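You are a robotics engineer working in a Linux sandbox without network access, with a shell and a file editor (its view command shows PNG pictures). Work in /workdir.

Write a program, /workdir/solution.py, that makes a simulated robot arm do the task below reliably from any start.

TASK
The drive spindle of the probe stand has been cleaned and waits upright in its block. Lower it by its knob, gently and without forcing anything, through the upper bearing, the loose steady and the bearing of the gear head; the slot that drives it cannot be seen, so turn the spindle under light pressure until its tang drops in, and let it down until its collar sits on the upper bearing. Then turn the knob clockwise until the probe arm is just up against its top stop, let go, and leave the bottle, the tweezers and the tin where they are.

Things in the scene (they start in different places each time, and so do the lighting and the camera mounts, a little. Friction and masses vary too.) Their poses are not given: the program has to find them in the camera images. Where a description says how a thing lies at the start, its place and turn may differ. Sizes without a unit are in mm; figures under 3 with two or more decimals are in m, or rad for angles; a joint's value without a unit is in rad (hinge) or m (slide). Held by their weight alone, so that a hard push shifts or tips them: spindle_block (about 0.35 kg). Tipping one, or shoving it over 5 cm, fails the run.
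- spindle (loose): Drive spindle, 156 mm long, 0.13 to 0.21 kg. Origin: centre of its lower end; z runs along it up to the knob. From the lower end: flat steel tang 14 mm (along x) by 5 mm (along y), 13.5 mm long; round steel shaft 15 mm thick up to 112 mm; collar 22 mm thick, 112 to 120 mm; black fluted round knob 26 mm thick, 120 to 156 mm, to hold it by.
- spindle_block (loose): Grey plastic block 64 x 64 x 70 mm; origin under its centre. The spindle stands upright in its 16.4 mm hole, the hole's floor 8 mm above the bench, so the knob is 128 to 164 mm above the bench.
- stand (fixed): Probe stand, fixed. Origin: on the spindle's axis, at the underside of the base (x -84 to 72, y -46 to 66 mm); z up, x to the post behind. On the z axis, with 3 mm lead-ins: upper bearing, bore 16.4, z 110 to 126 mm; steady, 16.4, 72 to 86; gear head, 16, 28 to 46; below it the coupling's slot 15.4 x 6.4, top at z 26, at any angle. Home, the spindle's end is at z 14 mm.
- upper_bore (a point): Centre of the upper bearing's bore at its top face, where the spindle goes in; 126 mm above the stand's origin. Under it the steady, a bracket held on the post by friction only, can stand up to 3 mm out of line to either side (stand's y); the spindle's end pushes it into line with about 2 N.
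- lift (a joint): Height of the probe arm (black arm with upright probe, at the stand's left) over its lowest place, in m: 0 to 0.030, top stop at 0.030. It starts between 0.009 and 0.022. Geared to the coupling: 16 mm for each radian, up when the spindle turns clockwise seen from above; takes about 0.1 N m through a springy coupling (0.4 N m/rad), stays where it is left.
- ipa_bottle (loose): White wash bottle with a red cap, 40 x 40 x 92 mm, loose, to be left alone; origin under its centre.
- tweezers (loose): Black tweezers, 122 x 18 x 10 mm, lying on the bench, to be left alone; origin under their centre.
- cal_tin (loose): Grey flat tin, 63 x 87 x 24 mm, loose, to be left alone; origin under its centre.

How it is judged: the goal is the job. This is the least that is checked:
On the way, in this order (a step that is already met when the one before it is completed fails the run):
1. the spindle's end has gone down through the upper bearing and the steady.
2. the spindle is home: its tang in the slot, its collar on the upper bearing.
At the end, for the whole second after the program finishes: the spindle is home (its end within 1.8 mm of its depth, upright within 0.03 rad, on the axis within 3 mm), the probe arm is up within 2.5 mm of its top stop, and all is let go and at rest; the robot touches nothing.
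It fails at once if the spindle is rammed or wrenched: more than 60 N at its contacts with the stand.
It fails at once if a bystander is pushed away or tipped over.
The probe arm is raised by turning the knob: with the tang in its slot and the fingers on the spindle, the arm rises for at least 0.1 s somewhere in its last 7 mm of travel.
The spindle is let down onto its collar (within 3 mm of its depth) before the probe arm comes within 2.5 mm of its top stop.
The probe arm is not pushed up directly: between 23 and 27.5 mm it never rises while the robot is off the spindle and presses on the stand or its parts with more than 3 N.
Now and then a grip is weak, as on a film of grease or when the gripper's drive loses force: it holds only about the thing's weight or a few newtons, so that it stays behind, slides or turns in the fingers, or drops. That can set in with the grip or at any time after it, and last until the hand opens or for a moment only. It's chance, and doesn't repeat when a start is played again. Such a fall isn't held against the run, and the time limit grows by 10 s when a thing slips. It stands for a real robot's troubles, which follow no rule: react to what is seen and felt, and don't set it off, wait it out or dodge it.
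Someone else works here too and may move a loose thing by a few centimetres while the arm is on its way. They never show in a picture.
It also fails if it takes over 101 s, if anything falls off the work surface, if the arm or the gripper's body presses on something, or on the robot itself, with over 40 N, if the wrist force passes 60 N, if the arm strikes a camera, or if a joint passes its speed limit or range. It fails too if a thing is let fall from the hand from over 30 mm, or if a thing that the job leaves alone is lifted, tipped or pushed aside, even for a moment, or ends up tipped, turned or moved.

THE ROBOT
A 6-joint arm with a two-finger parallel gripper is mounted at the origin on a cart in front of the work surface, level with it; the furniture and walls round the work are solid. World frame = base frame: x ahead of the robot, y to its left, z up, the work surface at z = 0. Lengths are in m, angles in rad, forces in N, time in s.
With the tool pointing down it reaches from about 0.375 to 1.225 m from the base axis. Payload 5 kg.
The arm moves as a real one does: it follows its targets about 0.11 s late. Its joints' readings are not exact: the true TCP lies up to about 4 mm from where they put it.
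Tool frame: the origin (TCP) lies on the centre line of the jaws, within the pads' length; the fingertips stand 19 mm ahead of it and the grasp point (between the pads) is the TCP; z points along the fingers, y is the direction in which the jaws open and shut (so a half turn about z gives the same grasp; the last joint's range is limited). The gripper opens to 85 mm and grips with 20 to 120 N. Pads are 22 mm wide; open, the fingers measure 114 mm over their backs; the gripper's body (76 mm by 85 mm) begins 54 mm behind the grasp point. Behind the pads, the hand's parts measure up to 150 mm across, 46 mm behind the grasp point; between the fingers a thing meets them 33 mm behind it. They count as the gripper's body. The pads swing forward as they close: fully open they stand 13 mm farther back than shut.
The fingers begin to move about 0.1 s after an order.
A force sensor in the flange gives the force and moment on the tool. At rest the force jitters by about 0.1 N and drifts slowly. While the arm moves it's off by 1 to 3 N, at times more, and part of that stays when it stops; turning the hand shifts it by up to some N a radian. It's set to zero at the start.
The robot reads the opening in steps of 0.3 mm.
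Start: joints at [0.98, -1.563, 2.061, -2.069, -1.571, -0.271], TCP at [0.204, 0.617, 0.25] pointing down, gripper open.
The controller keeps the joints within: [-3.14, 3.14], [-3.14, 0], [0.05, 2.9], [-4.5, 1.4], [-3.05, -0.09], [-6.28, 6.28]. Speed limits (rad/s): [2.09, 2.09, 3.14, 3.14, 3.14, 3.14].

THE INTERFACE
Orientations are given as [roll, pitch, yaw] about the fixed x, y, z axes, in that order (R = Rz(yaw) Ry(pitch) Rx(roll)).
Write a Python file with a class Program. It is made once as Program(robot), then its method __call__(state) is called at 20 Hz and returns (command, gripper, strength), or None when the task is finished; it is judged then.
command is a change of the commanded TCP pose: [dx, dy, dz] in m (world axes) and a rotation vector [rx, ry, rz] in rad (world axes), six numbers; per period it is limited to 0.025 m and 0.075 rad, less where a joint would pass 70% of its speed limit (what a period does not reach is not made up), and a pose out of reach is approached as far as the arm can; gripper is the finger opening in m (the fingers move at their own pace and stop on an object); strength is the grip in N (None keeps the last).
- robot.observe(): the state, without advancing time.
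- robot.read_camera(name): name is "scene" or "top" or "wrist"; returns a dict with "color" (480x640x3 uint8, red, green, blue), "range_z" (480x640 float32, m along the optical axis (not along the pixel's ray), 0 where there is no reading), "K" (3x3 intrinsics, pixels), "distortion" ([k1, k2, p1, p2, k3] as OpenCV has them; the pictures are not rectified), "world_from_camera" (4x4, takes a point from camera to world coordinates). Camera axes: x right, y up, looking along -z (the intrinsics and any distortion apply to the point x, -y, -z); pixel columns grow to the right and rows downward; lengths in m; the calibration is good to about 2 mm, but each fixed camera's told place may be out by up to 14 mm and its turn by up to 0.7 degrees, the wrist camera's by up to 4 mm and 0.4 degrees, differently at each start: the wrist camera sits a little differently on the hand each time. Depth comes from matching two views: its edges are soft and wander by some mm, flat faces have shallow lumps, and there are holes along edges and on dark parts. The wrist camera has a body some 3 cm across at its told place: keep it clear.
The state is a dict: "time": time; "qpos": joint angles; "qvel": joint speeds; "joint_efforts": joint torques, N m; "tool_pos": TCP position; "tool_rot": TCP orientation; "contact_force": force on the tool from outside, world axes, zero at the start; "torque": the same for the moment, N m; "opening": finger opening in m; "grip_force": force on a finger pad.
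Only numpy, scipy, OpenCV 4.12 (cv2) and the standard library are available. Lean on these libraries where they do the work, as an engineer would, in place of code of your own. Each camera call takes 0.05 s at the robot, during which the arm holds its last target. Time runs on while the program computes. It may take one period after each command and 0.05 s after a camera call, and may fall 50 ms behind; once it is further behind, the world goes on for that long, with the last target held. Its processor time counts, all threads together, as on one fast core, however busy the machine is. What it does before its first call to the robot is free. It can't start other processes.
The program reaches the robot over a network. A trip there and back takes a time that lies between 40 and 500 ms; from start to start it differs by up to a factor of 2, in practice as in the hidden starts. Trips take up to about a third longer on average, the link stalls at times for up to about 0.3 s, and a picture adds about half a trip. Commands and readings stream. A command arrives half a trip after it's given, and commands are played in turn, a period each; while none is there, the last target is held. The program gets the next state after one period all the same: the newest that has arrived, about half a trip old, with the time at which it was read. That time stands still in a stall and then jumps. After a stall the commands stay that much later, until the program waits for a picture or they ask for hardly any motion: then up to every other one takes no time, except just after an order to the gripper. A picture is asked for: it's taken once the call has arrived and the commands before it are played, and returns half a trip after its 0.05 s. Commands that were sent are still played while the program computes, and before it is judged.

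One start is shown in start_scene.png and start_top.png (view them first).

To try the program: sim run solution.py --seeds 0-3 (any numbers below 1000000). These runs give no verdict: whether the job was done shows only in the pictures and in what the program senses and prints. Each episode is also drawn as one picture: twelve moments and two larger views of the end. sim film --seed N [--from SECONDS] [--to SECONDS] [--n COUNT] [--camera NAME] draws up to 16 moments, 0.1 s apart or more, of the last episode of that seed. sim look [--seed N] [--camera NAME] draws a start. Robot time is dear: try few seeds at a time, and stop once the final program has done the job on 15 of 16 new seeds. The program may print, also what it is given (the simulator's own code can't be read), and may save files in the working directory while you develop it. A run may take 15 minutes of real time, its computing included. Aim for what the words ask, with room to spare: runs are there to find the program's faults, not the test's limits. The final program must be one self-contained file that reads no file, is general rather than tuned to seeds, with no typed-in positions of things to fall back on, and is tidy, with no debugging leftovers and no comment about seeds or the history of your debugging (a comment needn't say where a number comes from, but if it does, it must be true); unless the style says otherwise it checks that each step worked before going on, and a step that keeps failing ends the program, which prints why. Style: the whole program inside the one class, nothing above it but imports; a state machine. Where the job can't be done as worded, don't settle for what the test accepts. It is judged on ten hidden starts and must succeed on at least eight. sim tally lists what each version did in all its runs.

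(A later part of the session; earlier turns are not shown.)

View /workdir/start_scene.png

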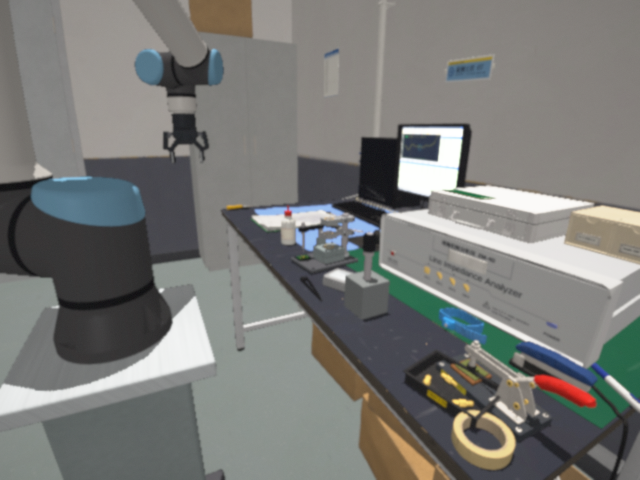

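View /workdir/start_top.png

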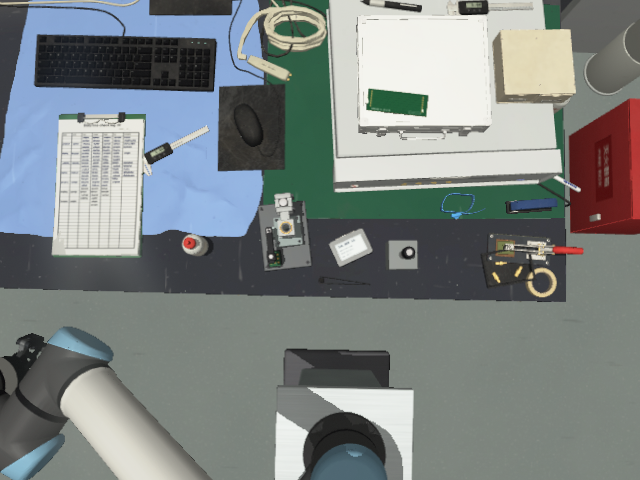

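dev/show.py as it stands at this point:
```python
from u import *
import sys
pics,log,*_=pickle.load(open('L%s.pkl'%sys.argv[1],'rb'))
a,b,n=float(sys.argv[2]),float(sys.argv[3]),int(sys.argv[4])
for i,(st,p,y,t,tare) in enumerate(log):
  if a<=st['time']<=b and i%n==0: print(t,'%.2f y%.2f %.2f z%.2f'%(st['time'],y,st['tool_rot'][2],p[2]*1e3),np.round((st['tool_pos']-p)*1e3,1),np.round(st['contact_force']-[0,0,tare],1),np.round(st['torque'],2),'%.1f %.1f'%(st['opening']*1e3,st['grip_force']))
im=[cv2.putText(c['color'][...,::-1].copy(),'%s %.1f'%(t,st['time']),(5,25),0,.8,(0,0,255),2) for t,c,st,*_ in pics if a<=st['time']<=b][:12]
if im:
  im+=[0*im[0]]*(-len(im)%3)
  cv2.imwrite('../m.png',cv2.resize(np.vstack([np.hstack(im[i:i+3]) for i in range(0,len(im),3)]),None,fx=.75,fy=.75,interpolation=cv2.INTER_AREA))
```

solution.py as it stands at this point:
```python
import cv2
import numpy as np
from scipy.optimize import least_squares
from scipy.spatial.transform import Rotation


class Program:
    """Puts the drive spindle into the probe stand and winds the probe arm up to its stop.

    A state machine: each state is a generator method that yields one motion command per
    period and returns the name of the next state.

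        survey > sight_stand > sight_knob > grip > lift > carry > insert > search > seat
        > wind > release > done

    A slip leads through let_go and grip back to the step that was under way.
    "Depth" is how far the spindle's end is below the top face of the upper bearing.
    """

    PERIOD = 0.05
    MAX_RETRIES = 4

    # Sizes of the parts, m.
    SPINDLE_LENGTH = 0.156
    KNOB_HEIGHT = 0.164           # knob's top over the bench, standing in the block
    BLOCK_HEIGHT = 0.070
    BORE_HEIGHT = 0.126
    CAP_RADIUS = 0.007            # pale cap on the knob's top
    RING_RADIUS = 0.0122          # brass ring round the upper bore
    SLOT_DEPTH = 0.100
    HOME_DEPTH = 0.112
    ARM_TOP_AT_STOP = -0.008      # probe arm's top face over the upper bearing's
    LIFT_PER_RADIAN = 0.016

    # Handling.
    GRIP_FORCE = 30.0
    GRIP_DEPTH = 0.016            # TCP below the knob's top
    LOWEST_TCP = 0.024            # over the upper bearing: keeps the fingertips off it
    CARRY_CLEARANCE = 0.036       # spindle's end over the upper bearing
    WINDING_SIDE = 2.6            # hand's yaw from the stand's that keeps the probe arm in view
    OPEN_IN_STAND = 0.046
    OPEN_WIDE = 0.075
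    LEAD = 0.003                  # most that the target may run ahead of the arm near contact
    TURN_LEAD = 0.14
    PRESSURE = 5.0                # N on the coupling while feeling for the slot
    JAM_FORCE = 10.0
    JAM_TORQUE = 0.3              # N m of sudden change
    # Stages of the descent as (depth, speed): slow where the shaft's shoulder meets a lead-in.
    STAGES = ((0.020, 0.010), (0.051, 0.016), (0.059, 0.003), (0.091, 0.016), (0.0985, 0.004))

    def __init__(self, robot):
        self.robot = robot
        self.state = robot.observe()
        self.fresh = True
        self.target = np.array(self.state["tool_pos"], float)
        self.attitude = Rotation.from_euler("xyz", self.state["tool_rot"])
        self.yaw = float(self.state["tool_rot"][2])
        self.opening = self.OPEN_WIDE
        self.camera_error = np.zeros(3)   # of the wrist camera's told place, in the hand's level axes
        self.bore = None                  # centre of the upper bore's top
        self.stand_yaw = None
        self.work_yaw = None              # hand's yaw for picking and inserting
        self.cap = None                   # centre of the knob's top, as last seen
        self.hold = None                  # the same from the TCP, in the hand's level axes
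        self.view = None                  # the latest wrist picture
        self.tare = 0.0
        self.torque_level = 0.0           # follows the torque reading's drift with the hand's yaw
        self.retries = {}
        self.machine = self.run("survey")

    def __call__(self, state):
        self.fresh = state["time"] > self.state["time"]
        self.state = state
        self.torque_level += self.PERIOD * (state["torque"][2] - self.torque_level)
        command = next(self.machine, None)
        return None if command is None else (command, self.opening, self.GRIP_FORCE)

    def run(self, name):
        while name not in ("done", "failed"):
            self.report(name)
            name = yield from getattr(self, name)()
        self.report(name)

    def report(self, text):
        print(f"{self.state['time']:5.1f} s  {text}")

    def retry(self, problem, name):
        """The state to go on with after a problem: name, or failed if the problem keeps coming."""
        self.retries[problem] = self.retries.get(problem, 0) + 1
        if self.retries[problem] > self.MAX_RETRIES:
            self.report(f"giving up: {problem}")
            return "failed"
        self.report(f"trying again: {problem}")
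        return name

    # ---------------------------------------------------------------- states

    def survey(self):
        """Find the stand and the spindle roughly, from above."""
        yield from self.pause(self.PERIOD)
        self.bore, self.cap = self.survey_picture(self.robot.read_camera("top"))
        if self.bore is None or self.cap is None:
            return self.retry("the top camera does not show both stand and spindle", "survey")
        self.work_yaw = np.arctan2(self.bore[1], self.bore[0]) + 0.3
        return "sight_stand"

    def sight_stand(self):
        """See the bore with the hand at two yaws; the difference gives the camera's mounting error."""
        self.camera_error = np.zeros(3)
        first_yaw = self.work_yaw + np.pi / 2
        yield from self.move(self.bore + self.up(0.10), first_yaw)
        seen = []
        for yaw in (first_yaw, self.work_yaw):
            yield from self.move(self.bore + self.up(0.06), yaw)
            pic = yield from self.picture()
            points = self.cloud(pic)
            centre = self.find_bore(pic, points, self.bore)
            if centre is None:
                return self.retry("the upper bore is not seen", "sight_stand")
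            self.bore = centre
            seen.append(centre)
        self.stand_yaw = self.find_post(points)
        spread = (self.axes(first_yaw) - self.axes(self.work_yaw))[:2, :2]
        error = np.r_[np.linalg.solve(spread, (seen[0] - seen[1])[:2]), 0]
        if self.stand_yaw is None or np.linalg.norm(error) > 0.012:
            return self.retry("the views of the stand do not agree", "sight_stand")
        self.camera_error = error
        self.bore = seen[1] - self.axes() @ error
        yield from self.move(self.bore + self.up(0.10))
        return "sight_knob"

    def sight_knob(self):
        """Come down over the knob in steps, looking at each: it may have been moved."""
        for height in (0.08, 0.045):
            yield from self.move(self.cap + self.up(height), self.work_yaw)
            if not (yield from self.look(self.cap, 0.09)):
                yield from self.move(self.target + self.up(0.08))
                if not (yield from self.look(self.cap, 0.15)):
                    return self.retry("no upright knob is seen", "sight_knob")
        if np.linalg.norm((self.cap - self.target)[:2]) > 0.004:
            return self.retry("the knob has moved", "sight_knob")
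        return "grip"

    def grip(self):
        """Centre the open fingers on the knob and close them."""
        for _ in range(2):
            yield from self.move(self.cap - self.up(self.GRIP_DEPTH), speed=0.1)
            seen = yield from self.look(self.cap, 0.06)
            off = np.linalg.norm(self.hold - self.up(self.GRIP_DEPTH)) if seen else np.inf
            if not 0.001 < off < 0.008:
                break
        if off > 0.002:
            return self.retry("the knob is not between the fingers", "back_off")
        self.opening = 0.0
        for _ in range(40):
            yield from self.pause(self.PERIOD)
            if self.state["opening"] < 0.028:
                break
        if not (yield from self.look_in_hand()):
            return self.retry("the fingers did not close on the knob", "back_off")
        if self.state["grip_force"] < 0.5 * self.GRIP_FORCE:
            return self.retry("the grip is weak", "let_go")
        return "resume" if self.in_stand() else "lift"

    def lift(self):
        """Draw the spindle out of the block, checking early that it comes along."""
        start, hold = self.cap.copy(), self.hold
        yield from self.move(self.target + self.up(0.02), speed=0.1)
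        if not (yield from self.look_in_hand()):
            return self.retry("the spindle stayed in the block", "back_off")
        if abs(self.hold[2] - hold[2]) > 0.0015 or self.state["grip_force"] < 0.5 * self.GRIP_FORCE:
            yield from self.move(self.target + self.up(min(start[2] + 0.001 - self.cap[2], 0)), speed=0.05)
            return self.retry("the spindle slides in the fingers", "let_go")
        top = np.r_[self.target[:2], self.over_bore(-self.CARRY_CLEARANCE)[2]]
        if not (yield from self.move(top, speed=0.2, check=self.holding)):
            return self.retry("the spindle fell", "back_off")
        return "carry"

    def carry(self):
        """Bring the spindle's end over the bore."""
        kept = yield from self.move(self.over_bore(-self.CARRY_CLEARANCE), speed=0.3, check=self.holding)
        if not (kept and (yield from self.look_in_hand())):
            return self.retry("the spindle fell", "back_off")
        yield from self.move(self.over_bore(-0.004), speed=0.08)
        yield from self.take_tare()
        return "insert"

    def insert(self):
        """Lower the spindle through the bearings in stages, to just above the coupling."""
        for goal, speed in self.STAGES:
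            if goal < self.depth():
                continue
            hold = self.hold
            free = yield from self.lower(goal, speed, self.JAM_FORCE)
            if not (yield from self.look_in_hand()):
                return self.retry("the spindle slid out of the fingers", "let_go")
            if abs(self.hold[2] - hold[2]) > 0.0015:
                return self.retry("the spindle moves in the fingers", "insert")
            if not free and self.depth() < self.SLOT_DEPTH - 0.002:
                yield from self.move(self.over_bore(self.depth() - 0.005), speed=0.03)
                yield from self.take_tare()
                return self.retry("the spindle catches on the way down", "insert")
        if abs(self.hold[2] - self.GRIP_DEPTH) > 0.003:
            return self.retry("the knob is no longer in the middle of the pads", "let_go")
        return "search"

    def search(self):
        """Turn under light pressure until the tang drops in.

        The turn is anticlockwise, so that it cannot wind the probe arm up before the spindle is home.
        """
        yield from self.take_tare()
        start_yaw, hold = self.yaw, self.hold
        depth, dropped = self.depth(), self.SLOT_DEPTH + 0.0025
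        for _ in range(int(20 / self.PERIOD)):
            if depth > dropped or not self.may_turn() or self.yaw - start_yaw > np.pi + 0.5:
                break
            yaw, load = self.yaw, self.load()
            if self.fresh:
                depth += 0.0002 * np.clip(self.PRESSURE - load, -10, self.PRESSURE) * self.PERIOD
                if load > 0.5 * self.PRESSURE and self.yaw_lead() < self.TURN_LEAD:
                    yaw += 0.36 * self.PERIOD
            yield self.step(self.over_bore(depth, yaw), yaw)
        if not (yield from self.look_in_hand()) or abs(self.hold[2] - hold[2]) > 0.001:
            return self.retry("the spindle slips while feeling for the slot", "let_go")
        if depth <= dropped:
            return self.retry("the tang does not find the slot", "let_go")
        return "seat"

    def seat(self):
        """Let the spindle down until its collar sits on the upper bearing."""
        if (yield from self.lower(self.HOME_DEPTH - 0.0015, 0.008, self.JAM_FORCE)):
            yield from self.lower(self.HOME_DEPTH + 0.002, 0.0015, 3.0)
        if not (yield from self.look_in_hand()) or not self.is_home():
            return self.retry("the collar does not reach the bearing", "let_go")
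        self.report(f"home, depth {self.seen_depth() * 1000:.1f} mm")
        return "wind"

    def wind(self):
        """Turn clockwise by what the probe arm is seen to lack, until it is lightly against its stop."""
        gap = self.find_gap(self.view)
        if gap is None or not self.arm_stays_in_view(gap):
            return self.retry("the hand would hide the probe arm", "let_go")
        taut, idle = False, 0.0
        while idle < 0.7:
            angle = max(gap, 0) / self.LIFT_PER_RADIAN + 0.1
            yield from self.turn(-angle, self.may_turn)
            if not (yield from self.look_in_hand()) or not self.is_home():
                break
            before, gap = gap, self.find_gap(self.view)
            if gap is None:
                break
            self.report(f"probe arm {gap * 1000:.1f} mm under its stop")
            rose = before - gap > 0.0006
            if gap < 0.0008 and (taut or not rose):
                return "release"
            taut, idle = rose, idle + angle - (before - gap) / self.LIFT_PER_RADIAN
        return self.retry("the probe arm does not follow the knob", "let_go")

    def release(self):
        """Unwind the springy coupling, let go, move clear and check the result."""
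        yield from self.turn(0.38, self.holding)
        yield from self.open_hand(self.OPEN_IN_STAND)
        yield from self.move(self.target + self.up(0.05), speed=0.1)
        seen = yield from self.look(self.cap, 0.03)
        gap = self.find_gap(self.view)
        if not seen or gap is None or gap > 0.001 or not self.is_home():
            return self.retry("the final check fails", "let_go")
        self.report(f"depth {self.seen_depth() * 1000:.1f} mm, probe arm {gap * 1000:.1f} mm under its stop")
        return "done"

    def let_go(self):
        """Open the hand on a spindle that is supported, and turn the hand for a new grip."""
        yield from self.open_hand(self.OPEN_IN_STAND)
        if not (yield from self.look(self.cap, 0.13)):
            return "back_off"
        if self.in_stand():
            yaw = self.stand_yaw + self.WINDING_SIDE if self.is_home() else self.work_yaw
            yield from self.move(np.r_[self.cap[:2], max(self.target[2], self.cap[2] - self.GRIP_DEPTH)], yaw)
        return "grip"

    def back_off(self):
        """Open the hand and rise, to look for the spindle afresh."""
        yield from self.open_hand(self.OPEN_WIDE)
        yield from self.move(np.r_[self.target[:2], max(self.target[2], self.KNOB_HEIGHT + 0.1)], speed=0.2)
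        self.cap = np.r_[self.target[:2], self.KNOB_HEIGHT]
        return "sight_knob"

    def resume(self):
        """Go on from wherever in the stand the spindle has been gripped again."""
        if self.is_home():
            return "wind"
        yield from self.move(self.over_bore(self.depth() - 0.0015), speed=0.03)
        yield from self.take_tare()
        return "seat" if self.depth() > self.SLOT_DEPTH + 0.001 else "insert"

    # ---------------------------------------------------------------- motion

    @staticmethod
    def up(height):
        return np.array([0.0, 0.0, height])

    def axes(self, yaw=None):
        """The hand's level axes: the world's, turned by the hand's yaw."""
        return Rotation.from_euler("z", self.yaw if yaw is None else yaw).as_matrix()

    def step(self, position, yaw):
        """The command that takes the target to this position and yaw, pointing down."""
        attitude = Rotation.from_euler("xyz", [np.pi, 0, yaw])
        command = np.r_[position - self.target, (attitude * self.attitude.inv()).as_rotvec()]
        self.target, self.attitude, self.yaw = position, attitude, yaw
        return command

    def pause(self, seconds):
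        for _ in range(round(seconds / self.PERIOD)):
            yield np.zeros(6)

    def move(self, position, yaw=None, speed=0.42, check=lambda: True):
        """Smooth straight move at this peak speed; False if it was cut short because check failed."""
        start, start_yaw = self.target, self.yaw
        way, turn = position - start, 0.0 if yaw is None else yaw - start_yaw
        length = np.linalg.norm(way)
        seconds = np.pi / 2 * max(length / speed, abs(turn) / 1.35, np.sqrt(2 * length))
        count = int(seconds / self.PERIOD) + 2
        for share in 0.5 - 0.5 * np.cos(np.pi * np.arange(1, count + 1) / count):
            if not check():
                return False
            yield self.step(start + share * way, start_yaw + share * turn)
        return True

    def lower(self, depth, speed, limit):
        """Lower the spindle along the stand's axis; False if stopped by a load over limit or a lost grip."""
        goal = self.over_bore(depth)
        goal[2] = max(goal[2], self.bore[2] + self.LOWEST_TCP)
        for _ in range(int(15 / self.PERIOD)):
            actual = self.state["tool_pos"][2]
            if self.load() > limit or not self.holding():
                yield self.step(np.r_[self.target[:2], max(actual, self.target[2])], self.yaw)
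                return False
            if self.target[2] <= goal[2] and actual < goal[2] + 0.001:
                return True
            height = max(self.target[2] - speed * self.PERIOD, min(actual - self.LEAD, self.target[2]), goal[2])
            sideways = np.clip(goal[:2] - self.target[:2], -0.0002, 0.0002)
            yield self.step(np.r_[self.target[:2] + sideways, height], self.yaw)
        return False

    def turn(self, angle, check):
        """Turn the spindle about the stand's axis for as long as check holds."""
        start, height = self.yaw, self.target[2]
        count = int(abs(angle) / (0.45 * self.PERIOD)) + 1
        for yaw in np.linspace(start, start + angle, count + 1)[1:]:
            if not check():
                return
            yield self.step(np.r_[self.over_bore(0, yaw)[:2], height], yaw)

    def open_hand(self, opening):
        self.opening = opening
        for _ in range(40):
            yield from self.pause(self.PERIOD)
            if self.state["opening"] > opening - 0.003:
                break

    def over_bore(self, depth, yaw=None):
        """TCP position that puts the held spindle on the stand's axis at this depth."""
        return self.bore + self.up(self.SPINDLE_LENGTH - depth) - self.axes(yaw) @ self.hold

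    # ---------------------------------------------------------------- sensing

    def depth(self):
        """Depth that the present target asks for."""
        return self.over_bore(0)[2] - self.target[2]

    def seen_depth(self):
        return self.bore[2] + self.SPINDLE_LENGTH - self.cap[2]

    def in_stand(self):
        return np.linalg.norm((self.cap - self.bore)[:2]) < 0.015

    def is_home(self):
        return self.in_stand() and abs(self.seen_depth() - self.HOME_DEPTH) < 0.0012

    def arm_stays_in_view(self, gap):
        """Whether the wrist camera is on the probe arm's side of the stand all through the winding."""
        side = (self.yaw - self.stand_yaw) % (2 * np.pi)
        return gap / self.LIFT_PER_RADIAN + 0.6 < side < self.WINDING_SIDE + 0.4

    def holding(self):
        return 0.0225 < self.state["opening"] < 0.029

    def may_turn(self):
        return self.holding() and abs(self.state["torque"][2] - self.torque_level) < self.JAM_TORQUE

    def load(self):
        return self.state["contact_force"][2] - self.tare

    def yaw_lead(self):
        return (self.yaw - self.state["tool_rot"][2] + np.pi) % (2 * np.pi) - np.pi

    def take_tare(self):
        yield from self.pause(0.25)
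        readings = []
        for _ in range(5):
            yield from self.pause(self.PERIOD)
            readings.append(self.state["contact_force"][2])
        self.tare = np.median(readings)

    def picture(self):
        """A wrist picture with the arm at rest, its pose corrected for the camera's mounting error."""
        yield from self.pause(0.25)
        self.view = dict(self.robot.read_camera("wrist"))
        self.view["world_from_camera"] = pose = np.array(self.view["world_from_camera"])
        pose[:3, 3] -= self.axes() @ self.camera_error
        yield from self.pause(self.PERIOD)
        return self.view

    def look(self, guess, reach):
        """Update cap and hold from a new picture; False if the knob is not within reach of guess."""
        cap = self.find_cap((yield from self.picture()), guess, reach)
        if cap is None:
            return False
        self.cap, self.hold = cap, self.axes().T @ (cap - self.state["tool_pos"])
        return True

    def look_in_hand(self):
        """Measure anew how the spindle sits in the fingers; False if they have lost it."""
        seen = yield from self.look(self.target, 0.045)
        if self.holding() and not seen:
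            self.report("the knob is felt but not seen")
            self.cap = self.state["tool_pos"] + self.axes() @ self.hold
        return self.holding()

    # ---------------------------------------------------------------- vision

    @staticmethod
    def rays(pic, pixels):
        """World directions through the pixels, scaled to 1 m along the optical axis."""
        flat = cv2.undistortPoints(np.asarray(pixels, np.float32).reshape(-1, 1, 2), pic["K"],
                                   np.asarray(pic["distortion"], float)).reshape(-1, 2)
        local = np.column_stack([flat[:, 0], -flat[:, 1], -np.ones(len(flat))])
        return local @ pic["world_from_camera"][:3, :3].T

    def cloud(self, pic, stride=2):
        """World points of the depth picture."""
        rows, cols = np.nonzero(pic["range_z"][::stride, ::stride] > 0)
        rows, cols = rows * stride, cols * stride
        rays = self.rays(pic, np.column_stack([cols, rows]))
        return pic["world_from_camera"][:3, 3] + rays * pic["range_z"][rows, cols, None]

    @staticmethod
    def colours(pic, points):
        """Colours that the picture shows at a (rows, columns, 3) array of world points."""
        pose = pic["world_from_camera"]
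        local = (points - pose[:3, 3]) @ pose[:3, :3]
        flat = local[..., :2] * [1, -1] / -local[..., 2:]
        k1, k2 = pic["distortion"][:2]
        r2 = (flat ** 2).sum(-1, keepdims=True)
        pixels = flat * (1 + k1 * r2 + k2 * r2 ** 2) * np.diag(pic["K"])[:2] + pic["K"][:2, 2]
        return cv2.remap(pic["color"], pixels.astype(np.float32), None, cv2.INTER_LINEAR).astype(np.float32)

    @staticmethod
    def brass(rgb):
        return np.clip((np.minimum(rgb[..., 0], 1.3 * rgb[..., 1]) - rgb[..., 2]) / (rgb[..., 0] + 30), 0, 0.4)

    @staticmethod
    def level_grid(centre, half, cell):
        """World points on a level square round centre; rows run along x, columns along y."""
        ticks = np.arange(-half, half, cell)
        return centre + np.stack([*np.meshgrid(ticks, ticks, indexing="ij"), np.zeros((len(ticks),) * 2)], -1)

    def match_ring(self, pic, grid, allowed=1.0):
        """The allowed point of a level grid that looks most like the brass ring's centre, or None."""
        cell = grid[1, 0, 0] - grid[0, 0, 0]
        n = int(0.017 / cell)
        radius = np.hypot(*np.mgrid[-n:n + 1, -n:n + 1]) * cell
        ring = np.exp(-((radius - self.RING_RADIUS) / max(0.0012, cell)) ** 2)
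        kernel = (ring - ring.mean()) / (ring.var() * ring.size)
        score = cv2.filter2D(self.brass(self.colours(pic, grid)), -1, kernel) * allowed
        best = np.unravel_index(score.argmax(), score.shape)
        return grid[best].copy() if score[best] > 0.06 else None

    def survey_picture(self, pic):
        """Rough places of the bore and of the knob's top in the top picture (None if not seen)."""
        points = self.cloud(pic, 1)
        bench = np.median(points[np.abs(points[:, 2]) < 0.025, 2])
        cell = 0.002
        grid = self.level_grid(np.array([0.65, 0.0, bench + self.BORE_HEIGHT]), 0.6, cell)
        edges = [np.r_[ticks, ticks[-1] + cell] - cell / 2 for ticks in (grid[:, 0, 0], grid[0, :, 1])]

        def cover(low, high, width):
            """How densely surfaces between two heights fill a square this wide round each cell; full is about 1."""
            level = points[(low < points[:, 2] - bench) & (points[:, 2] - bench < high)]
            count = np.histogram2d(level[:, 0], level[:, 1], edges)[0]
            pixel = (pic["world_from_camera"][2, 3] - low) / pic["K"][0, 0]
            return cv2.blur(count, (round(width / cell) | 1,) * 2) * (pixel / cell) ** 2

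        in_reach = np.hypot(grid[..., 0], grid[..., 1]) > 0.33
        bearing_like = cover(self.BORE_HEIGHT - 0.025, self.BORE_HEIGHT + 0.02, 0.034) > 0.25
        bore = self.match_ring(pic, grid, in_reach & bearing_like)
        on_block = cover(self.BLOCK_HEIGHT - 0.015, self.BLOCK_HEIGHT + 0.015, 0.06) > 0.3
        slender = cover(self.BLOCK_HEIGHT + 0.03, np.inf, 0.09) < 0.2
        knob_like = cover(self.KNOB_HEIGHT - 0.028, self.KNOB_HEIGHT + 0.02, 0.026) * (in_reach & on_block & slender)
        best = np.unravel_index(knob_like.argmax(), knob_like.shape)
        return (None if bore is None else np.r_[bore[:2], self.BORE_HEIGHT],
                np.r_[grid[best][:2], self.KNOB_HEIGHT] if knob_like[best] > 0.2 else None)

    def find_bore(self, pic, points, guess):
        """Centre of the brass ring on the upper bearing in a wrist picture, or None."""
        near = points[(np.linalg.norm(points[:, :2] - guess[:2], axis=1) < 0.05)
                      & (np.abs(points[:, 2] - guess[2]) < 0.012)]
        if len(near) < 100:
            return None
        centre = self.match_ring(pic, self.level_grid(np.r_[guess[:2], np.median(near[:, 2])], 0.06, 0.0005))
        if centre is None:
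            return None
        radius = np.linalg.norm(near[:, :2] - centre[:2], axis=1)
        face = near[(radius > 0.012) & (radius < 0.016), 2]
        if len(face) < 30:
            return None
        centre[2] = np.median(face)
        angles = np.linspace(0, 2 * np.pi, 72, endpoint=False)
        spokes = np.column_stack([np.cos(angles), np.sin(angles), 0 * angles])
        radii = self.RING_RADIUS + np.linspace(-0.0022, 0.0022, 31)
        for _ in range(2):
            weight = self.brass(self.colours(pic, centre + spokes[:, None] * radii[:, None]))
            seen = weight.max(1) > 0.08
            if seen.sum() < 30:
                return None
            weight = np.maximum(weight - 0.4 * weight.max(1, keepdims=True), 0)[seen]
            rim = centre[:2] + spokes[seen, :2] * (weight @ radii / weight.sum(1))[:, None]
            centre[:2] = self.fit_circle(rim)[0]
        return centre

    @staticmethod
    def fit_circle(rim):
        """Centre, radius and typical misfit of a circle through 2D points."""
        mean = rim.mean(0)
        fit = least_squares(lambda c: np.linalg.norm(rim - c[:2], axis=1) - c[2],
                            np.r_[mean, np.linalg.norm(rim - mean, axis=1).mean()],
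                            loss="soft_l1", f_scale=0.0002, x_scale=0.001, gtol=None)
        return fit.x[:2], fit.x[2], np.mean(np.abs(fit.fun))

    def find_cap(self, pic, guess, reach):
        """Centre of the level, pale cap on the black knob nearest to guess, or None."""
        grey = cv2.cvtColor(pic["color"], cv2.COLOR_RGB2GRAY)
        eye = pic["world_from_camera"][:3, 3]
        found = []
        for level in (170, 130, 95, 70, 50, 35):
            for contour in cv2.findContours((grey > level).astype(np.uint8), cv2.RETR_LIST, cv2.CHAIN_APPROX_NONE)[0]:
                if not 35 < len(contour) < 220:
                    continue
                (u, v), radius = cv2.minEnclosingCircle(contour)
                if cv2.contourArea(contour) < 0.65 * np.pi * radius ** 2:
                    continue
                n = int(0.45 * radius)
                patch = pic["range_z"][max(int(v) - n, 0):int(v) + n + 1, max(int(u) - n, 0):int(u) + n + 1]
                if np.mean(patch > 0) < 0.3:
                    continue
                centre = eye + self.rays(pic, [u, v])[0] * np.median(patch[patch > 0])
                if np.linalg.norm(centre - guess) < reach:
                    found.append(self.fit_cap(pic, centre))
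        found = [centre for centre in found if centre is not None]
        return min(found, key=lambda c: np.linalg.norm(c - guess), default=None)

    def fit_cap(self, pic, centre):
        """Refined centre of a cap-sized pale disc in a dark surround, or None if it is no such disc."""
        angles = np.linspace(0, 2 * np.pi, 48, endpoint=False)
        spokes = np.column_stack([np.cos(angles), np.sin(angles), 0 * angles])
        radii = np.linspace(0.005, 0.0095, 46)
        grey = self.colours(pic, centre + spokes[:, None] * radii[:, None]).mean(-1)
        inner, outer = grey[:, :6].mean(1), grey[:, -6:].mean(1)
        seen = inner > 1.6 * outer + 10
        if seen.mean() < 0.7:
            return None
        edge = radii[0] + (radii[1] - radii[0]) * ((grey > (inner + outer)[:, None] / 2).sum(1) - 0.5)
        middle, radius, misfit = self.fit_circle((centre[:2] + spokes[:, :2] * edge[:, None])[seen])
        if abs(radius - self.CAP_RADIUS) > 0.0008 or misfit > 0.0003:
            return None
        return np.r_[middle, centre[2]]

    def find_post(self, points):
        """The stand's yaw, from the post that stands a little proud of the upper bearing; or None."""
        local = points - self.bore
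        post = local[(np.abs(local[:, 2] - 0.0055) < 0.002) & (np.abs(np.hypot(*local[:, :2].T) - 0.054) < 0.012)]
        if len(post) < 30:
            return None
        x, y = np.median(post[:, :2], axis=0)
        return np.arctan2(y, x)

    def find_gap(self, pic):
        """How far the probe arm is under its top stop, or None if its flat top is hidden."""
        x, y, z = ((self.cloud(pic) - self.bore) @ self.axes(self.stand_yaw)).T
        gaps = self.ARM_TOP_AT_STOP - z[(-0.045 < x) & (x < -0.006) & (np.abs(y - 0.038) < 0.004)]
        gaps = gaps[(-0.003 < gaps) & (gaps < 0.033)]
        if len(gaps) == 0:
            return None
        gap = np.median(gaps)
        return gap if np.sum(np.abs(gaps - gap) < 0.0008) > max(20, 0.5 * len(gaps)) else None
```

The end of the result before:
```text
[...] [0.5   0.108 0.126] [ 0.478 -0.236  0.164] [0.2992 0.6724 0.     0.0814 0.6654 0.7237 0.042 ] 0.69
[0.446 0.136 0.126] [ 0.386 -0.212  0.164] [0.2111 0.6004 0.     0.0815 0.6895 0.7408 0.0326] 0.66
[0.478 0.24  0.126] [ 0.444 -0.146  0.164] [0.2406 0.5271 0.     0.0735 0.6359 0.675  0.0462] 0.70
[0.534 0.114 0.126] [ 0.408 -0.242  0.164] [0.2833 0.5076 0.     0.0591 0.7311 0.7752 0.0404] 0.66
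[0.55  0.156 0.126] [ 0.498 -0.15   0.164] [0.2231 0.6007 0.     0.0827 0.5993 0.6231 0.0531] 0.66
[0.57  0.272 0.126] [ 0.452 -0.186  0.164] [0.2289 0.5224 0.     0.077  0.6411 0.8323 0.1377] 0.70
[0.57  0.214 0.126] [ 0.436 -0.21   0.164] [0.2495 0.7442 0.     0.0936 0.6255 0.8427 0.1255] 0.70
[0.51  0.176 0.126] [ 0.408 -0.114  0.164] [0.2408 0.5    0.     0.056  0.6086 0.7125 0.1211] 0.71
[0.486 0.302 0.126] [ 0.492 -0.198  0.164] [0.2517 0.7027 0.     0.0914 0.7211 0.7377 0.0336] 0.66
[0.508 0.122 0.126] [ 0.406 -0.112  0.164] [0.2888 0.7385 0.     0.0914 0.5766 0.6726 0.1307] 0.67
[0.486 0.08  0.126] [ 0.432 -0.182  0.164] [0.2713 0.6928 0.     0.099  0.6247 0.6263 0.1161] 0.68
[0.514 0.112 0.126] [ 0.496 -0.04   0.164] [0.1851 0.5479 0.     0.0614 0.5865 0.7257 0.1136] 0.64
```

```bash
cd /workdir; cat > dev/inj.py <<'E'

Logged=Program
class Program(Logged):
    name='';since=0;active=None;done=()
    def report(s,t):
        if hasattr(s,t): s.name=t;s.since=s.state['time']
        if t=='sight_knob' and 'mv' not in s.done: s.done+=('mv',);s.cap=s.cap+SHIFT
        Logged.report(s,t)
    def __call__(s,st):
        if s.active: st=dict(st,grip_force=30.)
        return Logged.__call__(s,st)
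    def inject(s,st,out):
        if out is None: return out
        for f in FAULTS:
            if f not in s.done and s.name==f[0] and st['time']-s.since>=f[1] and not s.active:
                s.active=[f,f[3]];s.done+=(f,);print('   INJECT',f)
        if s.active:
            s.active[1]-=1
            if out[1]>0.01 or s.active[1]<0: s.active=None
            else: return (out[0],s.active[0][2],20)
        return out
E
mk(){ (cat solution.py dev/wrap.py dev/inj.py; echo "$2") > dev/$1.py; }
mk fa "SHIFT=np.array([.03,.03,0]);FAULTS=[('lift',0,.0262,999),('search',4,.0258,999),('wind',0.5,.0262,999)]"
mk fb "SHIFT=np.array([-.035,-.02,0]);FAULTS=[('insert',4,.0262,4),('seat',0.3,.0262,999)]"
mk fc "SHIFT=np.array([0,.045,0]);FAULTS=[('carry',1,.0256,1),('insert',1.5,.0255,999)]"
sim run dev/fa.py --seeds 15 & sim run dev/fb.py --seeds 13 > b.txt; wait; cat b.txt;  sim run dev/fc.py --seeds 9
```

```text
seed 15: ran (59.99 s)
  peaks (forces smoothed over 0.04 s; joint_speed as a share of its limit): {'wrist_N': 4.14, 'joint_speed': 0.49}
  printed:
      0.0 s  survey
      0.0 s  sight_stand
      6.4 s  sight_knob
      9.7 s  grip
     12.6 s  lift
       INJECT ('lift', 0, 0.0262, 999)
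     13.7 s  trying again: the spindle slides in the fingers
     13.7 s  let_go
     14.6 s  grip
     16.6 s  trying again: the grip is weak
     16.6 s  let_go
     17.6 s  grip
     19.2 s  lift
     21.3 s  carry
     25.2 s  insert
     42.0 s  search
       INJECT ('search', 4, 0.0258, 999)
     49.5 s  seat
     52.5 s  home, depth 111.9 mm
     52.5 s  wind
     54.8 s  probe arm 1.8 mm under its stop
     55.9 s  probe arm -0.1 mm under its stop
     55.9 s  release
     58.5 s  depth 111.6 mm, probe arm -0.2 mm under its stop
     58.5 s  done
    log 88209 cam [0.00148365 0.00476967 0.        ] bore [0.49534053 0.16838404 0.13265157] -0.31819668723164357
seed 15 drawn, picture: /workdir/pics/film_37_15.png
1 run
seed 13: ran (56.03 s)
  peaks (forces smoothed over 0.04 s; joint_speed as a share of its limit): {'wrist_N': 6.6, 'joint_speed': 0.5}
  printed:
      0.0 s  survey
      0.0 s  sight_stand
      6.2 s  sight_knob
      9.1 s  grip
     11.8 s  lift
     13.9 s  carry
     17.2 s  insert
       INJECT ('insert', 4, 0.0262, 4)
     22.5 s  trying again: the spindle slid out of the fingers
     22.5 s  let_go
     23.7 s  grip
     26.5 s  resume
     27.1 s  insert
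     27.7 s  search
     37.1 s  seat
       INJECT ('seat', 0.3, 0.0262, 999)
     41.2 s  home, depth 112.1 mm
     41.2 s  wind
     44.0 s  probe arm 14.5 mm under its stop
     44.0 s  trying again: the probe arm does not follow the knob
     44.0 s  let_go
     46.3 s  grip
     47.9 s  resume
     47.9 s  wind
     50.7 s  probe arm 3.7 mm under its stop
     52.0 s  probe arm -0.0 mm under its stop
     52.0 s  release
     54.6 s  depth 112.1 mm, probe arm -0.2 mm under its stop
     54.6 s  done
    log 36978 cam [ 0.00122414 -0.00109607  0.        ] bore [0.50146118 0.21865014 0.13158713] -0.15985730152946104
seed 13 drawn, picture: /workdir/pics/film_36_13.png
1 run
seed 9: ran (57.86 s, 0.07 s of it while the program computed)
  peaks (forces smoothed over 0.04 s; joint_speed as a share of its limit): {'wrist_N': 8.7, 'joint_speed': 0.43}
  printed:
      0.0 s  survey
      0.0 s  sight_stand
      6.5 s  sight_knob
      9.4 s  grip
     12.0 s  lift
     14.0 s  carry
       INJECT ('carry', 1, 0.0256, 1)
     17.6 s  insert
       INJECT ('insert', 1.5, 0.0255, 999)
     28.1 s  trying again: the spindle catches on the way down
     28.1 s  insert
     37.0 s  search
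     47.8 s  seat
     50.6 s  home, depth 111.7 mm
     50.6 s  wind
     52.8 s  probe arm 2.2 mm under its stop
     53.9 s  probe arm -0.3 mm under its stop
     53.9 s  release
     56.5 s  depth 111.6 mm, probe arm -0.4 mm under its stop
     56.5 s  done
    log 28255 cam [ 0.00132089 -0.0005757   0.        ] bore [0.55828642 0.14943455 0.13090376] 0.18928367342453323
seed 9 drawn, picture: /workdir/pics/film_38_9.png
1 run
```

```bash
cd /workdir/dev; python3 show.py 88209 12.4 16.8 3; echo;python3 show.py 88209 45.5 49 5; echo; python3 show.py 28255 25.6 31 3; echo;  python3 show.py 36978 21 28 8
```

```text
lift 12.62 y0.63 0.63 z153.62 [ 0.1 -0.  -0.7] [ 0.3 -0.6  3.6] [ 0.39  0.25 -0.05] 25.0 30.0
lift 12.78 y0.63 0.63 z162.86 [ 0.  -0.  -9.9] [ 0.6 -0.7  2.4] [ 0.35  0.22 -0.05] 25.0 30.0
lift 12.91 y0.63 0.63 z172.10 [ -0.1   0.1 -16.6] [ 1.5 -1.5 -1. ] [ 0.06  0.01 -0.05] 26.1 30.0
lift 13.06 y0.63 0.63 z172.86 [-0.   0.  -8.3] [ 1.4 -1.3  0.5] [ 0.05  0.03 -0.05] 26.1 30.0
lift 13.22 y0.63 0.63 z172.86 [ 0.1 -0.1 -0.9] [ 1.6 -1.3  1. ] [ 0.05  0.03 -0.05] 26.1 30.0
lift 13.65 y0.63 0.63 z172.86 [-0. -0. -0.] [ 1.3 -1.6 -0.5] [ 0.05  0.03 -0.06] 26.1 30.0
let_go 13.80 y0.63 0.63 z172.86 [-0. -0. -0.] [ 1.5 -1.5 -0.1] [ 0.05  0.03 -0.06] 26.1 0.0
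let_go 13.93 y0.63 0.63 z172.86 [-0. -0. -0.] [ 1.3 -1.4 -0.3] [ 0.05  0.04 -0.06] 29.6 0.0
let_go 14.10 y0.63 0.63 z172.86 [-0. -0.  0.] [ 1.2 -1.5 -0.5] [ 0.05  0.03 -0.05] 46.0 0.0
let_go 14.25 y0.63 0.63 z172.86 [-0.  0. -0.] [ 1.2 -1.7 -0.4] [ 0.05  0.03 -0.06] 46.0 0.0
grip 14.67 y0.63 0.63 z172.09 [-0.  -0.   0.8] [ 1.2 -1.3  0. ] [ 0.05  0.03 -0.05] 46.0 0.0
grip 14.82 y0.63 0.63 z162.82 [-0.2  0.  10. ] [ 1.5 -1.5 -0.1] [ 0.06  0.04 -0.06] 46.0 0.0
grip 14.97 y0.63 0.63 z153.55 [-0.2 -0.1 15.8] [ 1.9 -2.   0.9] [ 0.07  0.03 -0.05] 46.0 0.0
grip 15.12 y0.63 0.63 z152.79 [-0.1 -0.   6.7] [ 2.7 -1.   0.6] [ 0.06  0.01 -0.06] 46.0 0.0
grip 15.26 y0.63 0.63 z152.79 [-0.1  0.1  1. ] [ 1.3 -1.2 -0. ] [ 0.07  0.01 -0.05] 46.0 0.0
grip 15.70 y0.63 0.63 z152.79 [-0.  0. -0.] [ 1.5 -1.5  0.7] [ 0.08  0.02 -0.05] 46.0 0.0
grip 15.85 y0.63 0.63 z152.79 [-0. -0.  0.] [ 1.6 -1.3  1.3] [ 0.08  0.01 -0.05] 46.0 0.0
grip 16.01 y0.63 0.63 z152.79 [-0.  0. -0.] [-0.5  0.6  6.3] [ 0.62  0.44 -0.06] 25.3 17.3
grip 16.16 y0.63 0.63 z152.79 [ 0.  -0.   0.1] [ 0.7 -0.5  3.9] [ 0.41  0.28 -0.06] 25.0 29.9
grip 16.59 y0.63 0.63 z152.79 [ 0. -0.  0.] [ 1.  -1.   1.9] [ 0.22  0.13 -0.05] 25.6 12.7
let_go 16.72 y0.63 0.63 z152.79 [ 0. -0.  0.] [ 1.  -0.6  1.8] [ 0.22  0.13 -0.05] 25.6 12.7

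search 45.51 y1.14 1.03 z172.71 [0.3 0.  0.3] [ 0.  -0.8  4.5] [ 0.05  0.01 -0.02] 25.0 30.0
search 45.77 y1.23 1.13 z172.69 [0.3 0.  0.3] [ 0.4 -0.3  4.5] [ 0.04 -0.01 -0.01] 25.0 30.0
search 46.02 y1.32 1.22 z172.67 [0.2 0.  0.3] [0.7 0.7 4.2] [ 0.04 -0.01 -0.01] 25.0 30.0
search 46.24 y1.41 1.30 z172.64 [0.2 0.  0.3] [ 0.5 -0.   3.3] [ 0.03 -0.01 -0.  ] 25.0 30.0
search 46.52 y1.48 1.40 z172.52 [0.1 0.  0.2] [-0.2  0.4  2. ] [ 0.04 -0.02  0.01] 25.8 30.0
search 46.77 y1.48 1.47 z172.35 [0.  0.  0.2] [-1.1  0.5  1.6] [0.07 0.06 0.02] 25.8 30.0
search 47.02 y1.48 1.48 z172.13 [-0.  -0.   0.2] [-0.7  0.1 -0.2] [ 0.02 -0.17  0.03] 25.8 30.0
search 47.27 y1.48 1.48 z171.89 [-0.  -0.   0.2] [-0.3  0.4 -0. ] [ 0.02 -0.18  0.03] 25.8 30.0
search 47.51 y1.48 1.48 z171.64 [-0.   0.   0.2] [-0.7  0.6 -0.2] [ 0.02 -0.19  0.03] 25.8 30.0
search 47.77 y1.48 1.48 z171.39 [-0.  -0.   0.2] [-0.6 -0.2 -0. ] [ 0.02 -0.19  0.03] 25.8 30.0
search 48.02 y1.48 1.48 z171.14 [-0.  -0.   0.2] [-0.6  0.5  0. ] [ 0.02 -0.19  0.02] 25.8 30.0
search 48.27 y1.48 1.48 z170.90 [-0.  -0.   0.2] [-0.1  0.1  0. ] [ 0.02 -0.19  0.02] 25.8 30.0
search 48.51 y1.48 1.48 z170.65 [-0.  -0.   0.2] [-0.3 -0.1 -0.2] [ 0.02 -0.19  0.02] 25.8 30.0
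search 48.76 y1.48 1.48 z170.40 [-0.   0.   0.2] [-0.4  0.1 -0.1] [ 0.02 -0.21  0.03] 25.8 30.0

insert 25.74 y0.56 0.56 z216.26 [-0.2  0.1  0.5] [-2.8 -1.3  0.7] [0.57 0.41 0.06] 25.6 30.0
insert 25.88 y0.56 0.56 z215.81 [-0.2  0.1  0.6] [-3.  -1.7  0.6] [0.57 0.41 0.06] 25.6 30.0
insert 26.03 y0.56 0.56 z215.36 [-0.2  0.1  0.6] [-2.8 -1.4  1.2] [0.6  0.43 0.07] 25.6 30.0
insert 26.18 y0.56 0.56 z214.91 [-0.1  0.1  0.6] [-2.8 -1.   2.4] [0.66 0.47 0.06] 25.6 30.0
insert 26.33 y0.56 0.56 z214.46 [-0.1  0.1  0.7] [-2.8 -1.1  3.3] [0.67 0.45 0.05] 25.6 30.0
insert 26.48 y0.56 0.56 z214.01 [0.1 0.1 0.9] [-3.4 -0.1  7.2] [0.76 0.57 0.05] 25.6 30.0
insert 26.63 y0.56 0.56 z213.56 [0.3 0.1 1.2] [-3.7 -0.3  9.7] [0.72 0.64 0.05] 25.6 30.0
insert 26.79 y0.56 0.56 z214.70 [ 0.4  0.1 -0.3] [-4.1 -1.  10.3] [0.65 0.65 0.04] 25.6 30.0
insert 26.93 y0.56 0.56 z214.70 [-0.3  0.1 -1. ] [-2.5 -1.1 -0.8] [0.5  0.21 0.06] 25.6 30.0
insert 27.28 y0.56 0.56 z214.95 [-0.2  0.1 -0.5] [-2.6 -1.2 -0.8] [0.51 0.22 0.05] 25.6 30.0
insert 27.43 y0.56 0.56 z217.75 [-0.3  0.1 -3.3] [-2.5 -1.3 -0.7] [0.51 0.2  0.06] 25.6 30.0
insert 27.57 y0.56 0.56 z219.70 [-0.2  0.  -3.4] [-2.1 -2.3 -0.6] [0.15 0.09 0.06] 25.6 30.0
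insert 27.73 y0.56 0.56 z219.70 [-0.2  0.  -0.8] [-2.2 -1.9 -0.7] [0.2  0.16 0.05] 25.6 30.0
insert 27.88 y0.56 0.56 z219.70 [-0.2  0.  -0.2] [-2.1 -2.  -1.3] [0.14 0.1  0.05] 25.6 30.0
insert 28.02 y0.56 0.56 z219.70 [-0.2  0.  -0.2] [-2.1 -2.6 -0.7] [0.14 0.09 0.05] 25.6 30.0
insert 28.18 y0.56 0.56 z219.40 [-0.2  0.   0.1] [-2.3 -2.2 -0.1] [0.14 0.09 0.05] 25.6 30.0
insert 28.32 y0.56 0.56 z218.95 [-0.2  0.   0.4] [-2.1 -2.2  0. ] [0.16 0.12 0.06] 25.6 30.0
insert 28.48 y0.56 0.56 z218.50 [-0.2  0.   0.4] [-2.2 -2.4  0.6] [0.15 0.12 0.06] 25.6 30.0
insert 28.63 y0.56 0.56 z218.05 [-0.2  0.   0.4] [-1.8 -2.1  0.3] [0.15 0.11 0.05] 25.6 30.0
insert 28.77 y0.56 0.56 z217.60 [-0.2  0.   0.5] [-2.2 -2.2  0.6] [0.15 0.11 0.05] 25.6 30.0
insert 28.93 y0.56 0.56 z217.15 [-0.2  0.   0.4] [-2.4 -2.5  0.4] [0.15 0.12 0.05] 25.6 30.0
insert 29.07 y0.56 0.56 z216.70 [-0.2  0.   0.5] [-2.  -2.3  0.3] [0.15 0.11 0.05] 25.6 30.0
insert 29.23 y0.56 0.56 z216.25 [-0.2  0.   0.4] [-2.1 -2.2  0.6] [0.15 0.11 0.06] 25.6 30.0
insert 29.38 y0.56 0.56 z215.80 [-0.2  0.   0.5] [-1.5 -2.1  1. ] [0.16 0.11 0.05] 25.6 30.0
insert 29.53 y0.56 0.56 z215.35 [-0.2  0.   0.4] [-2.2 -2.   0.9] [0.15 0.11 0.05] 25.6 30.0
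insert 29.68 y0.56 0.56 z214.90 [-0.2  0.   0.5] [-2.7 -2.2  1.7] [0.24 0.16 0.06] 25.6 30.0
insert 29.82 y0.56 0.56 z214.45 [-0.1  0.1  0.6] [-2.7 -1.9  3.9] [0.37 0.27 0.06] 25.6 30.0
insert 29.98 y0.56 0.56 z214.00 [0.1 0.1 0.8] [-3.1 -0.8  5.9] [0.51 0.41 0.06] 25.6 30.0
insert 30.12 y0.56 0.56 z213.55 [-0.1  0.1  0.6] [-3.2 -1.1  1.1] [0.62 0.34 0.06] 25.6 30.0
insert 30.27 y0.56 0.56 z213.10 [-0.2  0.1  0.5] [-2.4 -1.1  2. ] [0.59 0.32 0.05] 25.6 30.0
insert 30.43 y0.56 0.56 z212.65 [-0.2  0.1  0.5] [-2.8 -1.2  1.7] [0.6  0.33 0.05] 25.6 30.0
insert 30.57 y0.56 0.56 z212.25 [-0.2  0.1  0.4] [-3.  -1.2  1.7] [0.61 0.33 0.05] 25.6 30.0
insert 30.73 y0.56 0.56 z212.25 [-0.2  0.1 -0. ] [-2.6 -1.   1.7] [0.6  0.33 0.06] 25.6 30.0

insert 21.21 y0.71 0.71 z242.25 [-0.1 -0.   2.7] [ 1.9  2.5 -0. ] [ 0.02  0.02 -0.03] 25.0 30.2
insert 21.51 y0.71 0.71 z238.67 [-0.1 -0.   3. ] [1.6 2.1 1.9] [ 0.01  0.02 -0.02] 26.1 0.0
insert 22.02 y0.71 0.71 z239.55 [ 0.   0.  -0.7] [1.5 2.2 2. ] [ 0.    0.02 -0.02] 0.0 0.0
let_go 22.78 y0.71 0.71 z239.55 [ 0. -0.  0.] [1.5 2.4 1.7] [ 0.01  0.   -0.02] 2.4 0.0
let_go 23.07 y0.71 0.71 z239.55 [ 0.  0. -0.] [1.9 2.4 2. ] [ 0.01  0.01 -0.02] 44.3 0.0
grip 23.71 y0.71 0.71 z239.23 [ 0.4 -0.9  0.3] [1.7 1.9 2.1] [ 0.01  0.01 -0.02] 46.0 0.0
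grip 24.24 y0.71 0.71 z217.09 [ 0.1 -0.  21.5] [1.1 2.2 2.3] [ 0.02  0.   -0.03] 46.0 0.0
grip 24.65 y0.71 0.71 z182.73 [ 0.1  0.  31.7] [2.  2.2 1.9] [-0.01  0.01 -0.02] 46.0 0.0
grip 25.05 y0.71 0.71 z172.01 [-0.  -0.   9.2] [1.4 2.4 1.9] [ 0.    0.02 -0.02] 46.0 0.0
grip 25.73 y0.71 0.71 z172.01 [ 0. -0. -0.] [1.4 2.4 2.2] [ 0.    0.01 -0.02] 46.0 0.0
grip 26.12 y0.71 0.71 z172.01 [ 0.1 -0.   0.1] [1.5 1.4 3.5] [-0.27 -0.12 -0.03] 25.0 30.1
resume 26.75 y0.71 0.71 z173.51 [-0.2  0.6 -0.9] [ 1.3  3.  -0.4] [ 0.41 -0.02 -0.03] 25.0 29.8
insert 27.16 y0.71 0.71 z173.41 [-0.1  0.1 -0.1] [ 1.5  4.9 -0.4] [ 0.75 -0.08 -0.03] 25.0 29.8
search 27.80 y0.71 0.71 z173.41 [-0.1  0.1 -0.1] [1.3 4.6 0.8] [ 0.77  0.   -0.04] 25.0 29.9
```

```bash
cd /workdir/dev; python3 show.py 88209 15.9 17.0 1; cd ..; python3 - <<'E'
s=open('solution.py').read()
def r(a,b):
    global s
    assert s.count(a)==1,a
    s=s.replace(a,b)
r("JAM_FORCE = 10.0\n","JAM_FORCE = 15.0              # N; wedging the steady into line takes up to about 10\n")
r("""            hold = self.hold
            free =""","""            hold, reached = self.hold, self.seen_depth()
            free =""")
r("""            if abs(self.hold[2] - hold[2]) > 0.0015:
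                return self.retry("the spindle moves in the fingers", "insert")
""","""            if abs(self.hold[2] - hold[2]) > 0.0015:
                # Letting go is safe only if the spindle stood still, so that something bears it.
                borne = self.hold[2] > hold[2] and self.seen_depth() - reached < 0.001
                return self.retry("the spindle moves in the fingers", "let_go" if borne else "insert")
""")
open('solution.py','w').write(s)
E
mk(){ (cat solution.py dev/wrap.py dev/inj.py; echo "$2") > dev/$1.py; }
mk fa "SHIFT=np.array([0,0,0]);FAULTS=[('insert',6,.02585,999),('search',3,.0262,999)]"
mk fb "SHIFT=np.array([0,0,0]);FAULTS=[('carry',1.2,.03,6)]"
sim run dev/fa.py --seeds 9;  sim run dev/fb.py --seeds 16
```

```text
grip 15.91 y0.63 0.63 z152.79 [-0. -0. -0.] [ 1.5 -1.3  0.9] [ 0.08  0.01 -0.05] 40.0 0.0
grip 15.96 y0.63 0.63 z152.79 [ 0. -0.  0.] [ 1.1 -1.9  0.6] [ 0.07  0.02 -0.06] 32.6 0.0
grip 16.01 y0.63 0.63 z152.79 [-0.  0. -0.] [-0.5  0.6  6.3] [ 0.62  0.44 -0.06] 25.3 17.3
grip 16.07 y0.63 0.63 z152.79 [ 0.1 -0.   0.1] [ 0.6 -0.3  3.4] [ 0.42  0.29 -0.05] 25.0 29.9
grip 16.11 y0.63 0.63 z152.79 [ 0.1 -0.   0.1] [ 1.1 -0.7  3.6] [ 0.41  0.28 -0.06] 25.0 29.9
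grip 16.16 y0.63 0.63 z152.79 [ 0.  -0.   0.1] [ 0.7 -0.5  3.9] [ 0.41  0.28 -0.06] 25.0 29.9
grip 16.22 y0.63 0.63 z152.79 [ 0.  -0.   0.1] [ 1.1 -0.6  2.7] [ 0.29  0.19 -0.05] 25.0 29.8
grip 16.27 y0.63 0.63 z152.79 [ 0.  -0.   0.1] [ 1.2 -0.9  3.1] [ 0.32  0.21 -0.06] 25.0 29.9
grip 16.59 y0.63 0.63 z152.79 [ 0. -0.  0.] [ 1.  -1.   1.9] [ 0.22  0.13 -0.05] 25.6 12.7
let_go 16.64 y0.63 0.63 z152.79 [ 0. -0.  0.] [ 1.5 -1.2  1.7] [ 0.22  0.12 -0.05] 25.6 12.7
let_go 16.67 y0.63 0.63 z152.79 [ 0. -0.  0.] [ 1.  -1.2  2.1] [ 0.22  0.12 -0.06] 25.6 12.7
let_go 16.72 y0.63 0.63 z152.79 [ 0. -0.  0.] [ 1.  -0.6  1.8] [ 0.22  0.13 -0.05] 25.6 12.7
let_go 16.79 y0.63 0.63 z152.79 [ 0. -0.  0.] [ 1.3 -0.9  1.6] [ 0.22  0.12 -0.06] 25.6 12.7
let_go 16.84 y0.63 0.63 z152.79 [ 0. -0.  0.] [ 0.9 -0.8  1.9] [ 0.22  0.12 -0.05] 25.6 12.7
let_go 16.89 y0.63 0.63 z152.79 [ 0. -0.  0.] [ 1.4 -1.3  0.5] [ 0.07  0.02 -0.06] 31.6 0.0
let_go 16.94 y0.63 0.63 z152.79 [-0. -0.  0.] [ 1.5 -1.4  0.6] [ 0.07  0.02 -0.06] 38.9 0.0
let_go 16.99 y0.63 0.63 z152.79 [-0.  0.  0.] [ 1.5 -1.5  1. ] [ 0.08  0.01 -0.06] 45.4 0.0
seed 9: ran (62.36 s, 0.08 s of it while the program computed)
  peaks (forces smoothed over 0.04 s; joint_speed as a share of its limit): {'wrist_N': 9.79, 'joint_speed': 0.43}
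  printed:
      0.0 s  survey
      0.0 s  sight_stand
      6.5 s  sight_knob
      9.4 s  grip
     12.0 s  lift
     14.1 s  carry
     17.6 s  insert
       INJECT ('insert', 6, 0.02585, 999)
     33.5 s  search
     44.6 s  seat
     47.3 s  home, depth 111.9 mm
     47.3 s  wind
     49.5 s  probe arm 8.4 mm under its stop
     51.5 s  probe arm 7.3 mm under its stop
     51.5 s  trying again: the probe arm does not follow the knob
     51.5 s  let_go
     54.0 s  grip
     55.4 s  resume
     55.4 s  wind
     57.2 s  probe arm 1.8 mm under its stop
     58.3 s  probe arm -0.3 mm under its stop
     58.3 s  release
     61.0 s  depth 112.0 mm, probe arm -0.4 mm under its stop
     61.0 s  done
    log 16404 cam [ 0.00132236 -0.00057091  0.        ] bore [0.55829224 0.14942841 0.13090843] 0.1892108903149465
seed 9 drawn, picture: /workdir/pics/film_39_9.png
1 run
seed 16: ran (31.33 s)
  peaks (forces smoothed over 0.04 s; joint_speed as a share of its limit): {'wrist_N': 3.21, 'joint_speed': 0.46}
  printed:
      0.0 s  survey
      0.0 s  sight_stand
      6.6 s  sight_knob
      9.7 s  grip
     12.5 s  lift
     14.7 s  carry
       INJECT ('carry', 1.2, 0.03, 6)
     16.3 s  trying again: the spindle fell
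     16.3 s  back_off
     17.0 s  sight_knob
     19.6 s  trying again: no upright knob is seen
     19.6 s  sight_knob
     22.1 s  trying again: no upright knob is seen
     22.1 s  sight_knob
     24.7 s  trying again: no upright knob is seen
     24.7 s  sight_knob
     27.3 s  trying again: no upright knob is seen
     27.3 s  sight_knob
     29.9 s  giving up: no upright knob is seen
     29.9 s  failed
    log 86050 cam [-0.00113451  0.00169754  0.        ] bore [0.4943507  0.1406892  0.13212719] -0.10899014703573853
seed 16 drawn, picture: /workdir/pics/film_40_16.png
1 run
```

View /workdir/pics/film_40_16.png

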